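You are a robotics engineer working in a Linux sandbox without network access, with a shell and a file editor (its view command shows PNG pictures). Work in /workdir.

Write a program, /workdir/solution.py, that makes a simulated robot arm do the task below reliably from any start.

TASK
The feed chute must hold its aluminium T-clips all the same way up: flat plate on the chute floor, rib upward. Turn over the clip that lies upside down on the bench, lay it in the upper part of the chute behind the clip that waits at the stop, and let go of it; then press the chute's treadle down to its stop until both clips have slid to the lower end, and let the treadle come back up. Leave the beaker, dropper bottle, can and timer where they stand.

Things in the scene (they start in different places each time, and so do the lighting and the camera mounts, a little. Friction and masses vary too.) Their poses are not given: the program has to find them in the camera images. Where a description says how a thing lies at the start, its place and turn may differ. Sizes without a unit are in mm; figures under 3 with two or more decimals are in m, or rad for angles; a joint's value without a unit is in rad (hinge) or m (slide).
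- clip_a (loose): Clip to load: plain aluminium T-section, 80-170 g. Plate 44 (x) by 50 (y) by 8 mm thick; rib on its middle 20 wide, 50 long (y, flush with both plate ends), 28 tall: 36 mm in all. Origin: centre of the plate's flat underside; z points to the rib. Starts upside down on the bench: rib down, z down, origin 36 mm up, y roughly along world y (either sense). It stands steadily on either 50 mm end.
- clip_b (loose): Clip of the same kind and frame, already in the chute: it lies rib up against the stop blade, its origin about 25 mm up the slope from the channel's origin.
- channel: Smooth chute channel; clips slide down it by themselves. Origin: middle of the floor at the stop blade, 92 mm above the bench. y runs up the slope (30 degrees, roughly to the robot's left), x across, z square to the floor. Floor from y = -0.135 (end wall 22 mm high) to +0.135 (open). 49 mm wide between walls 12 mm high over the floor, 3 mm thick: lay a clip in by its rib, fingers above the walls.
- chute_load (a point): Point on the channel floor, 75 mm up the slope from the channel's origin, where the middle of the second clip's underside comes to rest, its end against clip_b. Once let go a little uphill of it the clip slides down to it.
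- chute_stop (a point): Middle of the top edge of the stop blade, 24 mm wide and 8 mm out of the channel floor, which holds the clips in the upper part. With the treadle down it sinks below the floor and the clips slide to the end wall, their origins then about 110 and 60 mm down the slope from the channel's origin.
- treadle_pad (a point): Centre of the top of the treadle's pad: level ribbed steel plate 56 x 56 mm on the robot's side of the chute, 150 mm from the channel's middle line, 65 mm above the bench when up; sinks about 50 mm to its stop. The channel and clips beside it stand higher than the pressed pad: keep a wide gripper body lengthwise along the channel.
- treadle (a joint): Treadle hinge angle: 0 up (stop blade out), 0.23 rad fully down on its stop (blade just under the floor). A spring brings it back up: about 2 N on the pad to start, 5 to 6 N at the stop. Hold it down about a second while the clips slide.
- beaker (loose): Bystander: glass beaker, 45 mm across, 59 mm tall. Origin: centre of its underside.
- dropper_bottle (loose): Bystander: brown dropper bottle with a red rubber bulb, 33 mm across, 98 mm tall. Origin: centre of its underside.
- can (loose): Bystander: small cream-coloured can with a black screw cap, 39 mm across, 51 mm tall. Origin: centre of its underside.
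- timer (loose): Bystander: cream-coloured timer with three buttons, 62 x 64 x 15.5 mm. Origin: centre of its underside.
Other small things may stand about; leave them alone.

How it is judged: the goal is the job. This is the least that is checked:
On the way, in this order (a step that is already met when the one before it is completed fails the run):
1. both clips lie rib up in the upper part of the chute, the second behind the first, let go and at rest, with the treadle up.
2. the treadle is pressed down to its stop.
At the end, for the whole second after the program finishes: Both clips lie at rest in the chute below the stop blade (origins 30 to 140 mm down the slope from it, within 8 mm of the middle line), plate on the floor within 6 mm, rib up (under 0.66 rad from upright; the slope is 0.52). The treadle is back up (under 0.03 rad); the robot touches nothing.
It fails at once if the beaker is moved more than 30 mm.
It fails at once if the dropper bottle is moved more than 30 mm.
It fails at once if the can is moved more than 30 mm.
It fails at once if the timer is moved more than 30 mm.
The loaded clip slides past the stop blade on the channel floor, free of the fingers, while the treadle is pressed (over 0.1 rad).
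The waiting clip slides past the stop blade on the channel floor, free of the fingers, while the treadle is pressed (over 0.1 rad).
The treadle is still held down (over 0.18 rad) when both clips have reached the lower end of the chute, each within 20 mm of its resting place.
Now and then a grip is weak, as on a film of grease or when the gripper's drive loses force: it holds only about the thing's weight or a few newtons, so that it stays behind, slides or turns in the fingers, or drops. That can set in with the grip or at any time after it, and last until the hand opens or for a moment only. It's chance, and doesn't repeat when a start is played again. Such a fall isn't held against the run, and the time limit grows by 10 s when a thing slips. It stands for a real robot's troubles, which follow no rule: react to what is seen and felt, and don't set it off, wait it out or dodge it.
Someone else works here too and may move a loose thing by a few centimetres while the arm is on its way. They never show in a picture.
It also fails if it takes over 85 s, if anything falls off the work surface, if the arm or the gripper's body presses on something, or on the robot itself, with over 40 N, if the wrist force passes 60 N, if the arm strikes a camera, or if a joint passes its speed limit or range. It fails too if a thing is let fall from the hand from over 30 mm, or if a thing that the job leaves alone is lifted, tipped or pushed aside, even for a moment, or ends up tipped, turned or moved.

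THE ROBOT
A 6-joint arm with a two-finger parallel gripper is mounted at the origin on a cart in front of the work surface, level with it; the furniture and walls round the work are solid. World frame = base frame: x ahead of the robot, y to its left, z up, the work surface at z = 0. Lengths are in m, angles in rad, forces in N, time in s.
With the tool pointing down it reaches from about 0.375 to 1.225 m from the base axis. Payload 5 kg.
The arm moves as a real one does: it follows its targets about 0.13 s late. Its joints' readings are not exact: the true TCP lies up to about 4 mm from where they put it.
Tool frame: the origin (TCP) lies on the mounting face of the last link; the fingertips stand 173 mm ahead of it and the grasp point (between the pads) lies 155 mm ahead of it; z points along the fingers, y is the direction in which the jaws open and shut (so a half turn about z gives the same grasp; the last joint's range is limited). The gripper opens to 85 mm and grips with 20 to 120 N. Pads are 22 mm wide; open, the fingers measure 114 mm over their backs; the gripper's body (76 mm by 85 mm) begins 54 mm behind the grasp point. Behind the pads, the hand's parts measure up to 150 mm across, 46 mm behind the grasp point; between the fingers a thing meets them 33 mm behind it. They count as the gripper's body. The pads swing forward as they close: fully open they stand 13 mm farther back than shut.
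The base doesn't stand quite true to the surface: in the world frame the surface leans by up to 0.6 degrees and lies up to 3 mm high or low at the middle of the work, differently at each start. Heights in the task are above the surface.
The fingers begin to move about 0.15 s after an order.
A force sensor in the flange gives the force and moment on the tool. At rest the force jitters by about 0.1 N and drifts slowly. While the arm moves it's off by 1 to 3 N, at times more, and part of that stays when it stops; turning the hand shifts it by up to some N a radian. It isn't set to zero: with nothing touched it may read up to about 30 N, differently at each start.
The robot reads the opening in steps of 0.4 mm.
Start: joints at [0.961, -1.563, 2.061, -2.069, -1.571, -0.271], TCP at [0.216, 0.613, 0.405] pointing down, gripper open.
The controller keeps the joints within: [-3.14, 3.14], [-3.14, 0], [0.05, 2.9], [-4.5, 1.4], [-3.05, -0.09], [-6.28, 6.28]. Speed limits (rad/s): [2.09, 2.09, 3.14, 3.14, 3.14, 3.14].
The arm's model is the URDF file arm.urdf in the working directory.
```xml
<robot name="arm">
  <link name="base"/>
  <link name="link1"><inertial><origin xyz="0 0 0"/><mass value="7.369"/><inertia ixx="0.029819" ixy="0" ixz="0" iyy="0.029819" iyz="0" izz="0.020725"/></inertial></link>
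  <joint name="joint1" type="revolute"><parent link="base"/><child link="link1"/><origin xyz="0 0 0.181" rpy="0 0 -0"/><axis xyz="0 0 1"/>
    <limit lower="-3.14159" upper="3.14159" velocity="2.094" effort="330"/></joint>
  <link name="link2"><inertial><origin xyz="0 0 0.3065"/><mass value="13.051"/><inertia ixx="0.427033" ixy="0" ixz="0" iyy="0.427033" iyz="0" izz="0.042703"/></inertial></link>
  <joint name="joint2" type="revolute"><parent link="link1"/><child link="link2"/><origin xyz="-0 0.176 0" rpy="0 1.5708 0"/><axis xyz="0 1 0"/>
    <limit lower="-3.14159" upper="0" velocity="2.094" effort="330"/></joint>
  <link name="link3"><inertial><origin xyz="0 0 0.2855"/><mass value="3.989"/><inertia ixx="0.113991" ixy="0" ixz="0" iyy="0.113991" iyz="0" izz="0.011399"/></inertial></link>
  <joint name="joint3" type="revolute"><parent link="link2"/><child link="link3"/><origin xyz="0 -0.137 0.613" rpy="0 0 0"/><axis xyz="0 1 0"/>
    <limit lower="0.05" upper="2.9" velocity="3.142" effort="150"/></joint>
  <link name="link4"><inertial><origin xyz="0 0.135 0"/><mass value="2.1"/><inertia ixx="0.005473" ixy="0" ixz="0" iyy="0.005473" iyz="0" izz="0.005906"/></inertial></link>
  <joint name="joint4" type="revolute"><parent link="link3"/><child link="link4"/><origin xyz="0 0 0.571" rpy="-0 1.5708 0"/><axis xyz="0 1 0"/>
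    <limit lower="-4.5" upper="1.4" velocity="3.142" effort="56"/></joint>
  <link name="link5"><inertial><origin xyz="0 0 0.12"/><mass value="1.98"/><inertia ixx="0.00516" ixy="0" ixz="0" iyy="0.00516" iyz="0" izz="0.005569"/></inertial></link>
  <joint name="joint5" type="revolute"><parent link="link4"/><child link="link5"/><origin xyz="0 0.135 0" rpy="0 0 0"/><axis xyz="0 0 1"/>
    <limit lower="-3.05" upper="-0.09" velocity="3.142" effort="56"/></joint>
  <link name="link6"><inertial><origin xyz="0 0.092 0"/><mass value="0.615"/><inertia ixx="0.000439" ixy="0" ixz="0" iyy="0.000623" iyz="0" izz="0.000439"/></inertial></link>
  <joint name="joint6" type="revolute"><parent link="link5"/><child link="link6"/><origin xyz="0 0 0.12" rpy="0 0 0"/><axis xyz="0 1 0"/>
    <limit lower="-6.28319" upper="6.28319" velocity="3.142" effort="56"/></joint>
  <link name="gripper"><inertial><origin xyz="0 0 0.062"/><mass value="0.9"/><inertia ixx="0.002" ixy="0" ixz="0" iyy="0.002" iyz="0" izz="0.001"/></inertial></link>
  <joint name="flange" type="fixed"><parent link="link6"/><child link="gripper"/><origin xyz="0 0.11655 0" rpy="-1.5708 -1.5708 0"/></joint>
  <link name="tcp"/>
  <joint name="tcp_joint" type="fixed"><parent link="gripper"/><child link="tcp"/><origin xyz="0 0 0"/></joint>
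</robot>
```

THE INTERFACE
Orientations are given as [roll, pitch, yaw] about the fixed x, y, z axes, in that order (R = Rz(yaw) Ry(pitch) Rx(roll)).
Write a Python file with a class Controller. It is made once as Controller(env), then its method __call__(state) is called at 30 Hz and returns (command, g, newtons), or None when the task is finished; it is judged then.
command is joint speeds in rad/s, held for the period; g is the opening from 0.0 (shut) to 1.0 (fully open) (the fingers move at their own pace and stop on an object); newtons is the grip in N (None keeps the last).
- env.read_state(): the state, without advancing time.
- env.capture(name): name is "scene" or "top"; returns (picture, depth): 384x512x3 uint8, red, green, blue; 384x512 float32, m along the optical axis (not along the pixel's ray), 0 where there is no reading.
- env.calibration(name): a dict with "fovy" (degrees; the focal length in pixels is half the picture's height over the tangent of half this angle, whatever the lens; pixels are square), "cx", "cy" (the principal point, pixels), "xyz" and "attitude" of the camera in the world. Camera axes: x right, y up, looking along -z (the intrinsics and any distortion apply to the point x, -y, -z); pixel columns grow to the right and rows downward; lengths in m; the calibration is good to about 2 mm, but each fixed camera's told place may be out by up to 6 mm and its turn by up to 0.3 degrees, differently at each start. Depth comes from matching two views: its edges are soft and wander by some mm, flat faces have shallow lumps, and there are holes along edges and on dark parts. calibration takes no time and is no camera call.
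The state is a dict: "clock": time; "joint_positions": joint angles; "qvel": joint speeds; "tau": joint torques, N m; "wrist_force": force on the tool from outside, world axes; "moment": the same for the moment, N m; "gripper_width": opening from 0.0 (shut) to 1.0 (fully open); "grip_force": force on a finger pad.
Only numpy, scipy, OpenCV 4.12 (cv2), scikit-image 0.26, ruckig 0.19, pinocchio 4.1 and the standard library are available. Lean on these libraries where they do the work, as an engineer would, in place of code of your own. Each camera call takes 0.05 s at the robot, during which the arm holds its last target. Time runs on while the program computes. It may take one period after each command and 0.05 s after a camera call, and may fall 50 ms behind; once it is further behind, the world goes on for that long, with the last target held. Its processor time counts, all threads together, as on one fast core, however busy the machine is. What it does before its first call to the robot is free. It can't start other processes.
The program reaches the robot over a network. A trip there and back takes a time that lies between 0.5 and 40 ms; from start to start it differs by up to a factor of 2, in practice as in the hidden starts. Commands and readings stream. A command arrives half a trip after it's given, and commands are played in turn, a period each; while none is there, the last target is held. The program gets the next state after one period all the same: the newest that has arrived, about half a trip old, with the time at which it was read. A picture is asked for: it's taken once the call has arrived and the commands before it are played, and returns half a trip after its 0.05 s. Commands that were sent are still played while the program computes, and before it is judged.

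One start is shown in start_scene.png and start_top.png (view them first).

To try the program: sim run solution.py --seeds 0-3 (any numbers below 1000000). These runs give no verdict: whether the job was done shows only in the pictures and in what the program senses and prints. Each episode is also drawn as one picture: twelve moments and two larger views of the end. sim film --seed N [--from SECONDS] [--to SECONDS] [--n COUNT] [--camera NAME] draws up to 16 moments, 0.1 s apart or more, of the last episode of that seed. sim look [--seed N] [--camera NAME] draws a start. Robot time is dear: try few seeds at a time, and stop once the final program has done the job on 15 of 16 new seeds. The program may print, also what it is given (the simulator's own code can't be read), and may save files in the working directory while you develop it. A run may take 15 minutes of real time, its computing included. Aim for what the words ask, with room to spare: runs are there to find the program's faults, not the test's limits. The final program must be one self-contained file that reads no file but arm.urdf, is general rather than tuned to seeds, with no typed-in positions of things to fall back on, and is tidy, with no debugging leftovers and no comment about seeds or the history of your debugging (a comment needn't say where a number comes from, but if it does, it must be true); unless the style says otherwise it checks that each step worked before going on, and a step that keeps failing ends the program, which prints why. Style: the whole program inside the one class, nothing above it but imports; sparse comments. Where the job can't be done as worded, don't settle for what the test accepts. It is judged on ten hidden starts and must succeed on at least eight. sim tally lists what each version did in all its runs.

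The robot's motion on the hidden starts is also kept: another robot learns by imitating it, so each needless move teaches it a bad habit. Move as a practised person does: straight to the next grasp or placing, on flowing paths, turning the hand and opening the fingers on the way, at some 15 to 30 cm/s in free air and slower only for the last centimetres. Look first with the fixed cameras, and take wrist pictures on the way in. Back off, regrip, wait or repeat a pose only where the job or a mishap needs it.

View /workdir/start_scene.png

View /workdir/start_top.png

```bash
cd /workdir; ls -la; sim --help; sim run --help; sim look --help; sim film --help; nproc; python3 -V
```

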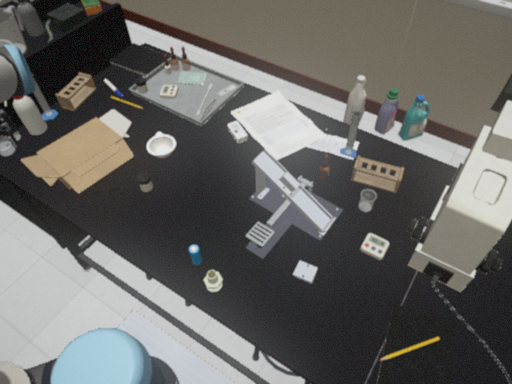

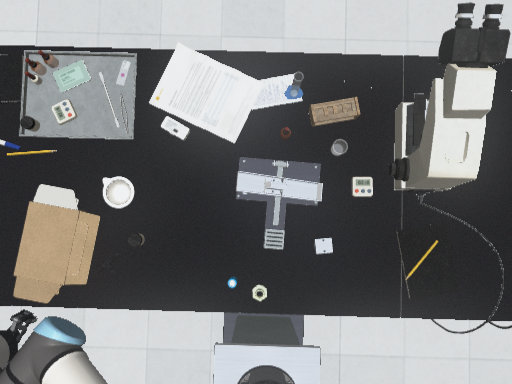

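```text
total 628
drwxr-xr-x  3 agent agent   4096 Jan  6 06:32 .
drwxr-xr-x 23 root  root    4096 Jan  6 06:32 ..
-rw-r--r--  1 agent agent   2856 Jan  1  1970 arm.urdf
drwxr-xr-x  2 agent agent   4096 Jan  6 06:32 pics
-rw-r--r--  1 agent agent 345163 Jan  1  1970 start_scene.png
-rw-r--r--  1 agent agent 276756 Jan  1  1970 start_top.png
usage: sim [-h] {run,look,film,tally} ...

positional arguments:
  {run,look,film,tally}

options:
  -h, --help            show this help message and exit
usage: sim run [-h] [--seeds SEEDS] [--film] program

positional arguments:
  program

options:
  -h, --help     show this help message and exit
  --seeds SEEDS
  --film
usage: sim look [-h] [--seed SEED] [--camera CAMERA]

options:
  -h, --help       show this help message and exit
  --seed SEED
  --camera CAMERA
usage: sim film [-h] [--seed SEED] [--from START] [--to STOP] [--n N]
                [--camera CAMERA]

options:
  -h, --help       show this help message and exit
  --seed SEED
  --from START
  --to STOP
  --n N
  --camera CAMERA
4
Python 3.13.15
```

```bash
cd /workdir; mkdir -p data; cat > probe.py <<'E'
import numpy as np, pickle, os, time
class Controller:
    def __init__(s, env):
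        s.env=env
    def __call__(s, st):
        d={'st':st}
        for n in ('scene','top'):
            d[n]=[s.env.capture(n) for _ in range(2)]
            d[n+'_cal']=s.env.calibration(n)
        print(st, d['scene_cal'], d['top_cal'])
        pickle.dump(d,open('data/p_%d.pkl'%time.time_ns(),'wb'))
        return None
E
sim run probe.py --seeds 0-5; ls data pics; cat arm.urdf | head -3
```

```text
seed 0: ran (1.51 s)
  peaks (forces smoothed over 0.04 s; joint_speed as a share of its limit): {'wrist_N': 0.02, 'joint_speed': 0.0}
  printed:
    {'clock': 0.0, 'joint_positions': array([ 0.96099386, -1.56330321,  2.06121171, -2.06879777, -1.57079957,
           -0.27101591]), 'qvel': array([ 0.00031882, -0.00018809, -0.00079954, -0.00020337, -0.00084665,
           -0.00010954]), 'tau': array([ 8.49745163e-04, -4.25692722e+01, -4.12716657e+01, -4.10321429e+00,
           -4.53788340e-03,  1.46461065e-03]), 'wrist_force': array([ 2.93305123,  5.42245542, -9.06890586]), 'moment': array([ 0.13434855, -0.17250263, -0.05919163]), 'grip_force': 0.0, 'gripper_width': 1.0018149882903982} {'fovy': 50.56016847836973, 'cx': 260.56576823408875, 'cy': 190.39021566449694, 'xyz': array([-0.00233819, -0.3634059 ,  0.94729693]), 'attitude': array([ 0.69043266,  0.02754487, -0.99411634])} {'fovy': 44.27088063174638, 'cx': 253.45516457722806, 'cy': 197.70854444105944, 'xyz': array([0.51148436, 0.06206141, 1.41590018]), 'attitude': array([ 0.06656826,  0.0039889 , -1.56811198])}
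seed 1: ran (1.51 s)
  peaks (forces smoothed over 0.04 s; joint_speed as a share of its limit): {'wrist_N': 0.03, 'joint_speed': 0.0}
  printed:
    {'clock': 0.0, 'joint_positions': array([ 0.96100139, -1.56329647,  2.06120135, -2.06880526, -1.57079743,
           -0.27099615]), 'qvel': array([-3.75575280e-04,  5.61630580e-05, -1.05567807e-03,  3.80349622e-04,
           -5.37006153e-04,  7.62992017e-04]), 'tau': array([-4.56192394e-01, -4.18549587e+01, -4.14861237e+01, -4.12248599e+00,
           -6.96485212e-03,  3.37963082e-03]), 'wrist_force': array([ 0.74813046, -5.32258367, -2.34267347]), 'moment': array([-0.05424801,  0.02238547, -0.06075378]), 'grip_force': 0.0, 'gripper_width': 1.0018149882903982} {'fovy': 50.56016847836973, 'cx': 260.56576823408875, 'cy': 190.39021566449694, 'xyz': array([ 0.02155146, -0.33922113,  0.95429445]), 'attitude': array([ 0.69381328,  0.00771535, -0.97858471])} {'fovy': 44.27088063174638, 'cx': 253.45516457722806, 'cy': 197.70854444105944, 'xyz': array([0.5226811 , 0.06002304, 1.4091095 ]), 'attitude': array([ 0.03397167, -0.00646134, -1.59005089])}
seed 2: ran (1.51 s)
  peaks (forces smoothed over 0.04 s; joint_speed as a share of its limit): {'wrist_N': 0.02, 'joint_speed': 0.0}
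  printed:
    {'clock': 0.0, 'joint_positions': array([ 0.96101148, -1.56329612,  2.06120605, -2.06879842, -1.57080565,
           -0.27099008]), 'qvel': array([-3.37353195e-04, -2.51659341e-04,  4.29053667e-05,  8.38379896e-04,
            1.64521860e-05, -4.07464525e-04]), 'tau': array([ 1.07557497e-01, -4.27445943e+01, -4.12198852e+01, -4.09869242e+00,
           -2.65831620e-03, -2.59976517e-03]), 'wrist_force': array([-0.22121766, -1.9022791 , -7.82346017]), 'moment': array([ 0.06652269,  0.10738115, -0.02730808]), 'grip_force': 0.0, 'gripper_width': 1.0018149882903982} {'fovy': 50.56016847836973, 'cx': 260.56576823408875, 'cy': 190.39021566449694, 'xyz': array([-0.00884617, -0.36503985,  0.95088879]), 'attitude': array([ 0.6949357 ,  0.00412615, -0.97522659])} {'fovy': 44.27088063174638, 'cx': 253.45516457722806, 'cy': 197.70854444105944, 'xyz': array([0.49475861, 0.0417557 , 1.43672463]), 'attitude': array([ 0.06563824,  0.01174037, -1.60020055])}
seed 3: ran (1.51 s)
  peaks (forces smoothed over 0.04 s; joint_speed as a share of its limit): {'wrist_N': 0.04, 'joint_speed': 0.0}
  printed:
    {'clock': 0.0, 'joint_positions': array([ 0.96100411, -1.56329752,  2.06119862, -2.0687992 , -1.57078746,
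           -0.27100023]), 'qvel': array([-3.89513502e-04,  2.99641100e-04,  4.27044286e-04,  9.66061569e-05,
           -8.33274651e-05, -2.35467914e-04]), 'tau': array([ 5.29061643e-01, -4.28519066e+01, -4.11872457e+01, -4.09163464e+00,
            1.74915563e-02, -4.55914324e-04]), 'wrist_force': array([2.60600595, 0.09594968, 0.45124584]), 'moment': array([ 0.00066827, -0.03472984, -0.01500309]), 'grip_force': 0.0, 'gripper_width': 1.0018149882903982} {'fovy': 50.56016847836973, 'cx': 260.56576823408875, 'cy': 190.39021566449694, 'xyz': array([-0.00709109, -0.34949961,  0.95028677]), 'attitude': array([ 0.70523696, -0.02201556, -0.93249711])} {'fovy': 44.27088063174638, 'cx': 253.45516457722806, 'cy': 197.70854444105944, 'xyz': array([0.49833318, 0.04718126, 1.42924252]), 'attitude': array([ 0.05982176,  0.00612765, -1.58326565])}
seed 4: ran (1.51 s)
  peaks (forces smoothed over 0.04 s; joint_speed as a share of its limit): {'wrist_N': 0.02, 'joint_speed': 0.0}
  printed:
    {'clock': 0.0, 'joint_positions': array([ 0.96100308, -1.56329606,  2.06120398, -2.06879316, -1.57079604,
           -0.27100065]), 'qvel': array([ 1.39504830e-04,  1.77720319e-04,  1.19191928e-04, -6.08418313e-04,
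            2.88006421e-04,  3.02006251e-05]), 'tau': array([-3.29417374e-01, -4.18899663e+01, -4.14813110e+01, -4.12109351e+00,
           -8.35109370e-03, -2.01502752e-03]), 'wrist_force': array([-6.6064595 , -0.64936688, -1.94270433]), 'moment': array([ 0.00254075,  0.20578531, -0.0698168 ]), 'grip_force': 0.0, 'gripper_width': 1.0018149882903982} {'fovy': 50.56016847836973, 'cx': 260.56576823408875, 'cy': 190.39021566449694, 'xyz': array([ 0.01408077, -0.33356868,  0.97794068]), 'attitude': array([ 0.6651321 , -0.00155772, -0.98761224])} {'fovy': 44.27088063174638, 'cx': 253.45516457722806, 'cy': 197.70854444105944, 'xyz': array([0.52116165, 0.06093075, 1.40856923]), 'attitude': array([ 0.0644465 , -0.00717895, -1.60316969])}
seed 5: ran (1.51 s)
  peaks (forces smoothed over 0.04 s; joint_speed as a share of its limit): {'wrist_N': 0.04, 'joint_speed': 0.0}
  printed:
    {'clock': 0.0, 'joint_positions': array([ 0.96100469, -1.56330396,  2.06120212, -2.0688106 , -1.57079444,
           -0.27101025]), 'qvel': array([ 1.51115813e-04,  6.86654465e-04, -7.14663065e-04, -5.23549742e-05,
           -4.21355272e-04,  5.15505133e-04]), 'tau': array([ 8.04537011e-03, -4.27710718e+01, -4.12192358e+01, -4.09481672e+00,
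           -1.21261632e-02,  1.68106606e-03]), 'wrist_force': array([ 1.15145127, -6.34536952, -1.2730334 ]), 'moment': array([-0.38057166, -0.12265863,  0.2619685 ]), 'grip_force': 0.0, 'gripper_width': 1.0018149882903982} {'fovy': 50.56016847836973, 'cx': 260.56576823408875, 'cy': 190.39021566449694, 'xyz': array([ 0.00268238, -0.33823387,  0.94521911]), 'attitude': array([ 0.71944509,  0.01587257, -1.00190598])} {'fovy': 44.27088063174638, 'cx': 253.45516457722806, 'cy': 197.70854444105944, 'xyz': array([0.4865562 , 0.04567424, 1.43572784]), 'attitude': array([ 0.07618741,  0.00620507, -1.5910923 ])}
6 run
data:
p_1799217197574867832.pkl
p_1799217198823425638.pkl
p_1799217199482689930.pkl
p_1799217199999161513.pkl
p_1799217210257732874.pkl
p_1799217210967348571.pkl

pics:
<robot name="arm">
  <link name="base"/>
  <link name="link1"><inertial><origin xyz="0 0 0"/><mass value="7.369"/><inertia ixx="0.029819" ixy="0" ixz="0" iyy="0.029819" iyz="0" izz="0.020725"/></inertial></link>
```

```bash
cd /workdir; ls run; cat > common.py <<'E'
import numpy as np, pickle, glob, cv2
from scipy.spatial.transform import Rotation as Rot
def load(i): return pickle.load(open(sorted(glob.glob('data/p_*.pkl'))[i],'rb'))
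def cloud(dep,cal):
    f=192/np.tan(np.radians(cal['fovy'])/2)
    v,u=np.mgrid[:384,:512]
    p=np.stack([(u-cal['cx'])/f*dep,-(v-cal['cy'])/f*dep,-dep],-1)
    return p@Rot.from_euler('xyz',cal['attitude']).as_matrix().T+cal['xyz']
def proj(P,cal):
    f=192/np.tan(np.radians(cal['fovy'])/2)
    p=(np.asarray(P)-cal['xyz'])@Rot.from_euler('xyz',cal['attitude']).as_matrix()
    return np.stack([cal['cx']+f*p[...,0]/-p[...,2],cal['cy']-f*p[...,1]/-p[...,2]],-1)
E
cat > v1.py <<'E'
from common import *
for n,box in (('top',(190,110,390,300)),('scene',(210,130,410,320))):
    rows=[]
    for i in range(6):
        d=load(i); im,dep=d[n][0]; P=cloud(dep,d[n+'_cal'])
        x0,y0,x1,y1=box
        a=cv2.resize(im[y0:y1,x0:x1,::-1],None,fx=3,fy=3,interpolation=cv2.INTER_CUBIC)
        rows.append(a)
    cv2.imwrite(f'pics/{n}.png',np.vstack([np.hstack(rows[:3]),np.hstack(rows[3:])]))
    d=load(0); im,dep=d[n][0]; P=cloud(dep,d[n+'_cal'])
    z=cv2.applyColorMap(np.clip((P[...,2]+.02)/.2*255,0,255).astype(np.uint8),cv2.COLORMAP_TURBO); z[dep==0]=0
    cv2.imwrite(f'pics/{n}_z.png',np.hstack([cv2.resize(q[y0:y1,x0:x1],None,fx=5,fy=5,interpolation=cv2.INTER_NEAREST) for q in (im[...,::-1],z)]))
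E
python3 v1.py
```

View /workdir/pics/top.png

View /workdir/pics/scene.png

View /workdir/pics/top_z.png

View /workdir/pics/scene_z.png

```text
ls: cannot access 'run': No such file or directory
```

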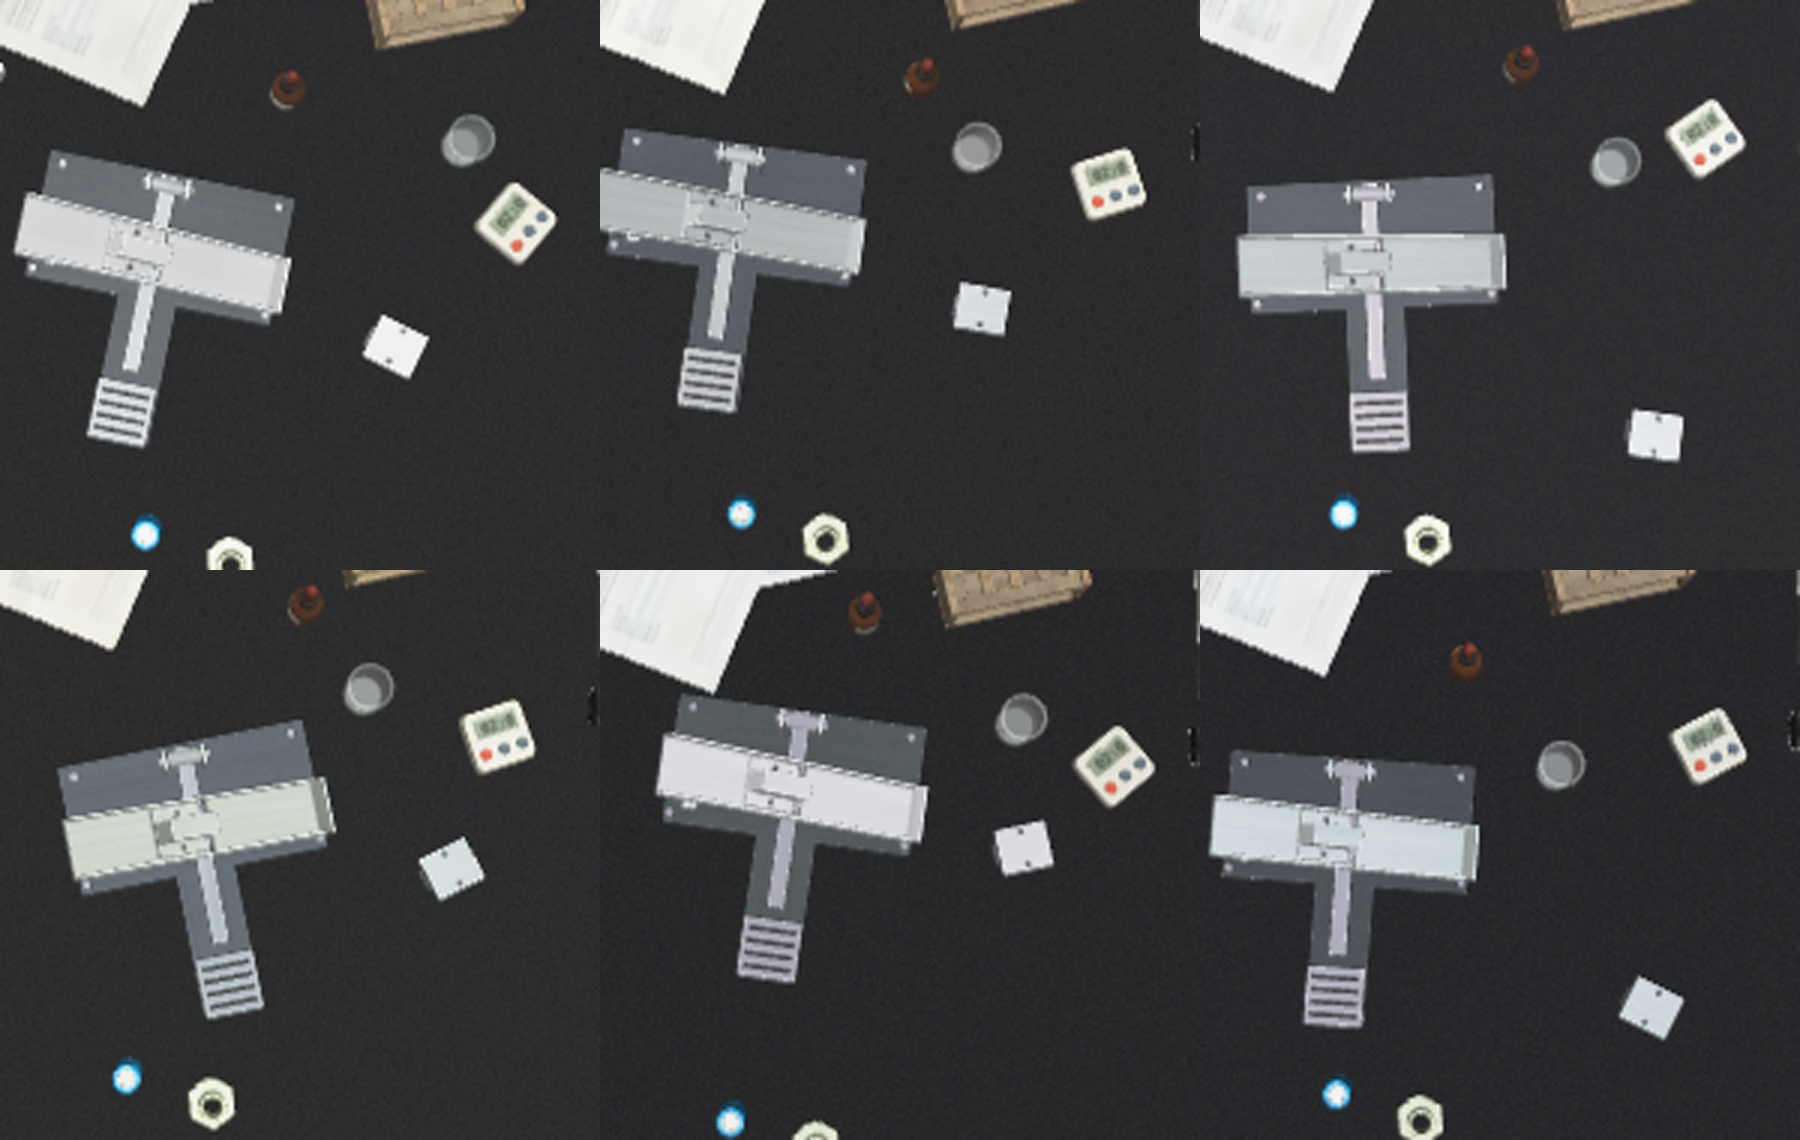

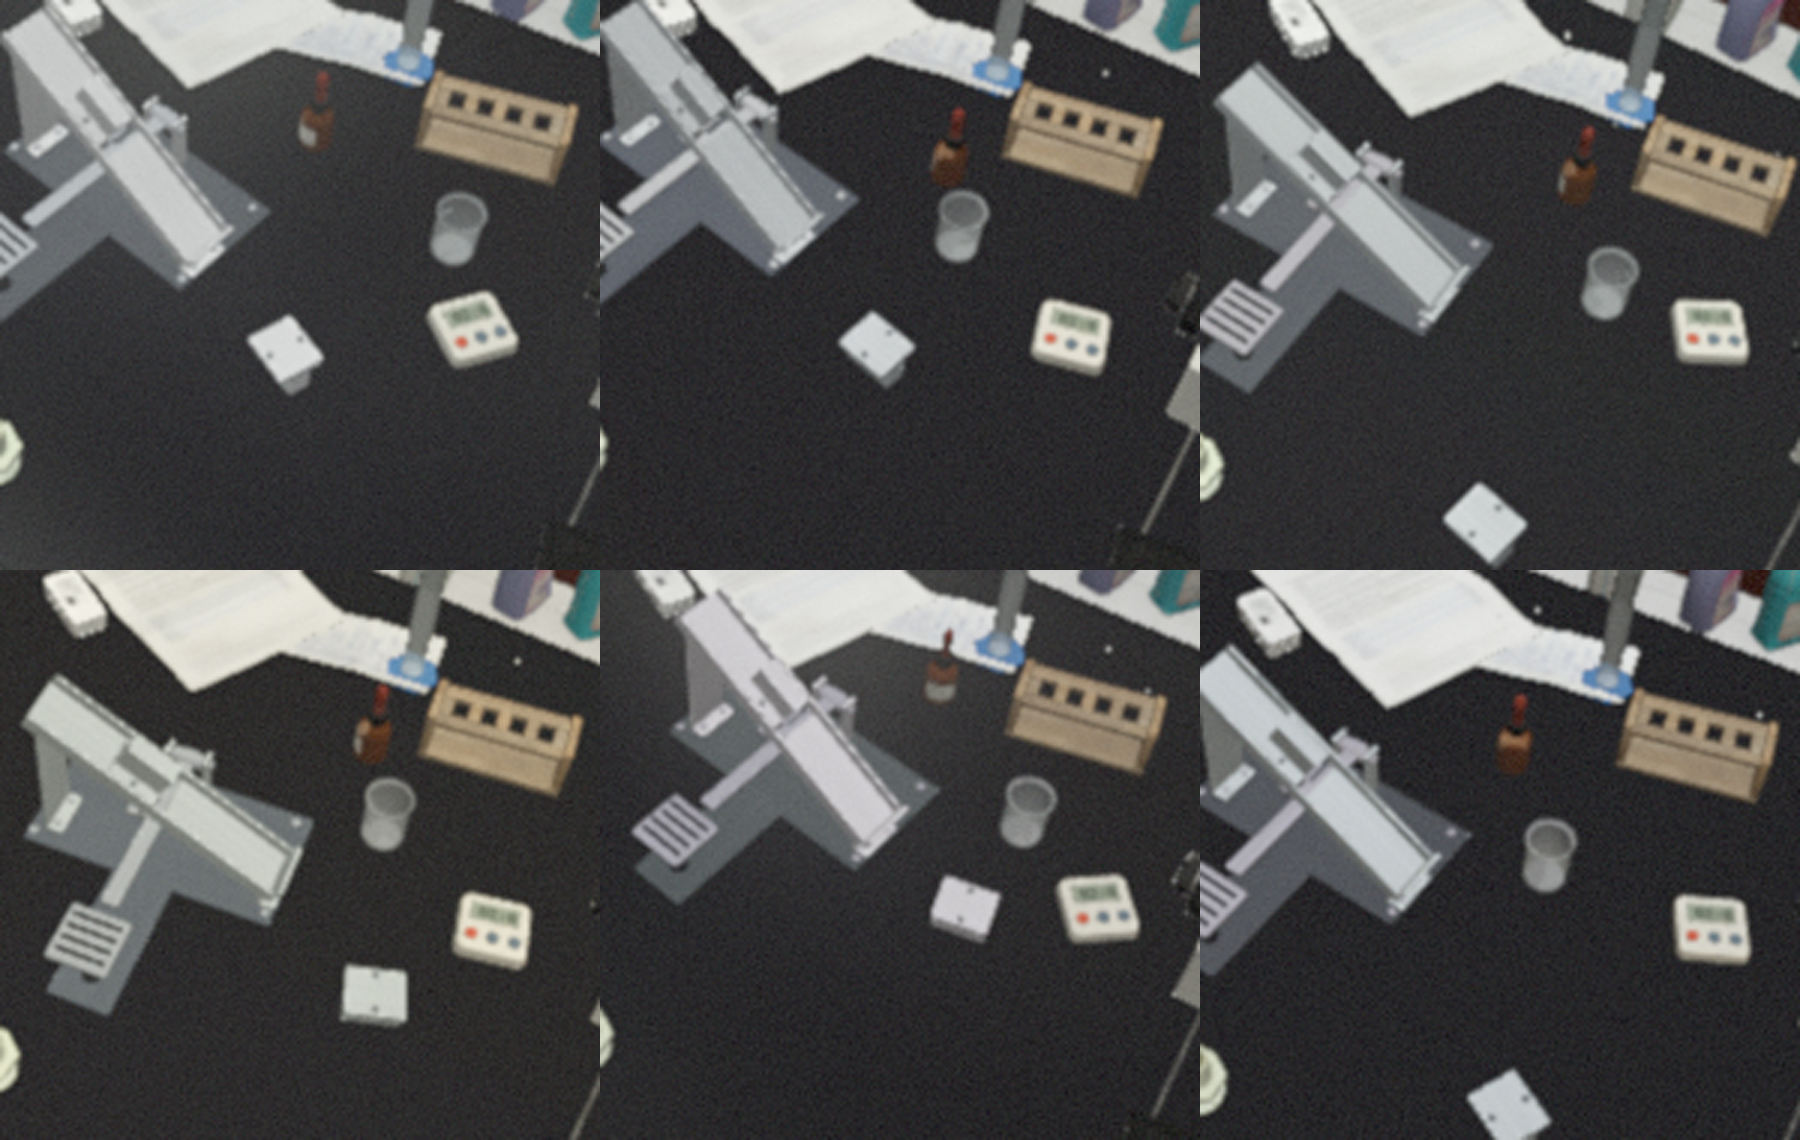

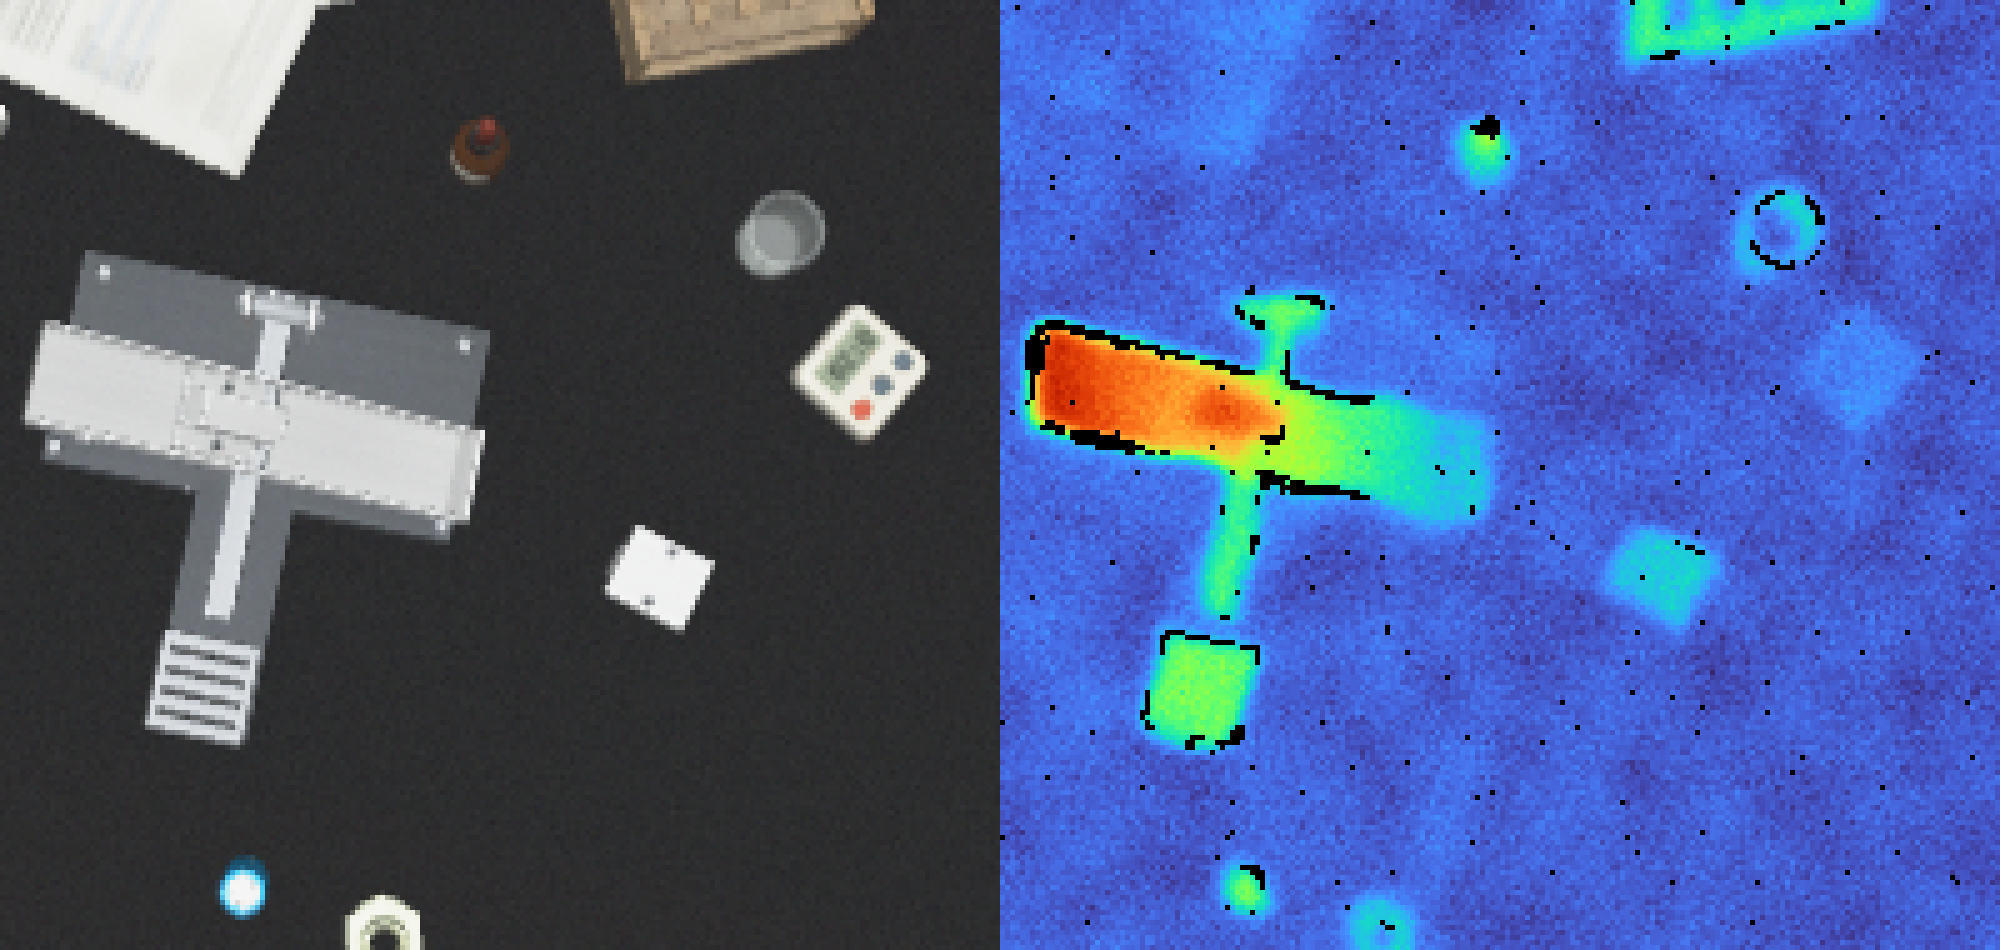

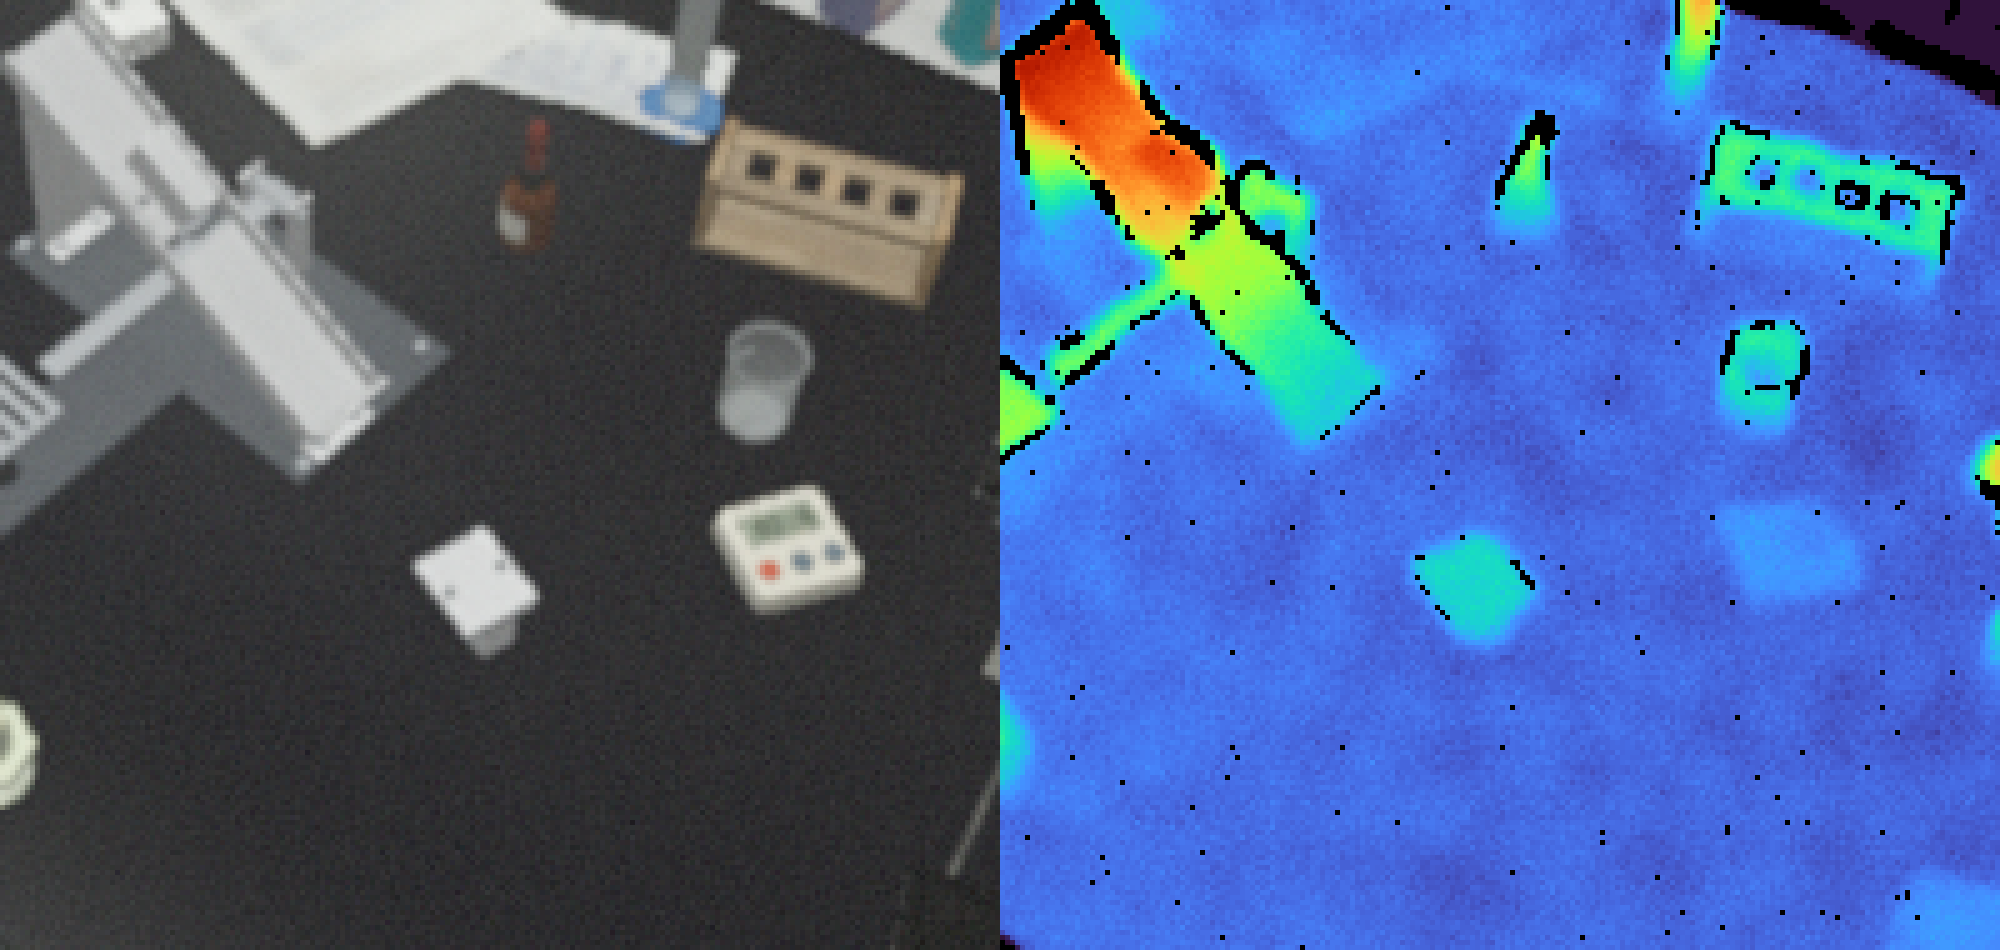

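```bash
cd /workdir; cat > v2.py <<'E'
from common import *
import pinocchio as pin
m=pin.buildModelFromUrdf('arm.urdf'); dd=m.createData()
pin.framesForwardKinematics(m,dd,load(0)['st']['joint_positions']); print(dd.oMf[m.getFrameId('tcp')])
for i in range(1,7): print(dd.oMi[i].translation)
for i in range(6):
    d=load(i)
    for n in ('top','scene'):
        im,dep=d[n][0]; P=cloud(dep,d[n+'_cal']); P2=cloud(d[n][1][1],d[n+'_cal'])
        k=(dep>0)&(d[n][1][1]>0)&(abs(P[...,2])<.02)&(P[...,0]>.35)&(P[...,0]<.9)&(abs(P[...,1])<.4)&(im.max(2)<70)
        A=np.c_[P[k][:,:2]-[.6,0],np.ones(k.sum())]; c=np.linalg.lstsq(A,P[k][:,2],rcond=None)[0]
        r=P[k][:,2]-A@c; r2=P2[k][:,2]-A@c
        print(i,n,np.round(c*1000,1),'sd',r.std().round(4),'corr',np.corrcoef(r,r2)[0,1].round(2), 'imnoise',(im[k].astype(float)-d[n][1][0][k]).std()/1.414, im[k].mean())
d=load(4)
H=np.zeros((900,1500,3),np.uint8);C=H.copy()
for n in ('scene','top'):
    im,dep=d[n][0]; P=cloud(dep,d[n+'_cal']).reshape(-1,3); c=im.reshape(-1,3)[:,::-1]; k=(dep.ravel()>0)&(P[:,2]>-.03)
    P=P[k];c=c[k]; o=np.argsort(P[:,2]); col=cv2.applyColorMap(np.clip((P[:,2]+.02)/.4*255,0,255).astype(np.uint8)[:,None],cv2.COLORMAP_TURBO)[:,0]
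    for j in o:
        cv2.circle(H,(int(750-P[j,1]*1000),int(1100-P[j,0]*1000)),2,col[j].tolist(),-1)
for x in np.arange(.2,1.11,.1): cv2.line(H,(0,int(1100-x*1000)),(1500,int(1100-x*1000)),(255,255,255),1); cv2.putText(H,'%.1f'%x,(0,int(1100-x*1000)),0,.6,(255,255,255))
for y in np.arange(-.7,.71,.1): cv2.line(H,(int(750-y*1000),0),(int(750-y*1000),900),(255,255,255),1); cv2.putText(H,'%.1f'%y,(int(750-y*1000),20),0,.6,(255,255,255))
cv2.imwrite('pics/h.png',H)
E
python3 v2.py; sim look --seed 4
```

View /workdir/pics/h.png

```text
  R =
   0.332339     0.94316 5.51483e-05
    0.94316   -0.332339 6.70968e-05
8.16109e-05 2.97148e-05          -1
  p = 0.216033 0.613047 0.404738

[0.    0.    0.181]
[-0.14427796  0.10079617  0.181     ]
[-0.02933882  0.02610272  0.79398277]
[0.25797042 0.43735238 0.5212776 ]
[0.14730266 0.51466763 0.5212776 ]
[0.21602733 0.61303897 0.52128787]
0 top [0.9 5.6 2.4] sd 0.0041 corr 0.34 imnoise 1.8392962914866156 44.86313640795721
0 scene [-2.8  9.8  6.8] sd 0.0029 corr 0.48 imnoise 3.2311611366379576 49.698450068667846
1 top [ 5.1  8.9 -4.5] sd 0.0044 corr 0.39 imnoise 1.89385472860434 43.66548659305255
1 scene [ 4.8 11.8 -3.6] sd 0.0033 corr 0.56 imnoise 3.59852861285766 41.61625979747431
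2 top [7.9 0.7 4.7] sd 0.004 corr 0.33 imnoise 1.7853036658271555 46.64828462044736
2 scene [13.3  0.  -0.1] sd 0.0031 corr 0.5 imnoise 3.411041898686433 44.90300516626646
3 top [-8.1  1.2 -5.1] sd 0.0044 corr 0.41 imnoise 1.8480601243366483 44.5288879075587
3 scene [-6.6  2.8 -3.7] sd 0.0032 corr 0.52 imnoise 3.4977722445385084 43.303736633425444
4 top [-6.6 -0.6 -0.4] sd 0.0042 corr 0.4 imnoise 1.999316460470441 40.16984887914897
4 scene [-8.3 -3.9 10. ] sd 0.0027 corr 0.36 imnoise 3.5591668110835077 42.742958162727966
5 top [-1.1  8.2 -3.9] sd 0.0046 corr 0.41 imnoise 2.005100295636775 40.32150750920941
5 scene [-1.2  7.5  0. ] sd 0.003 corr 0.51 imnoise 3.8493029883267127 37.482965359725924
picture: /workdir/pics/look_1.png
```

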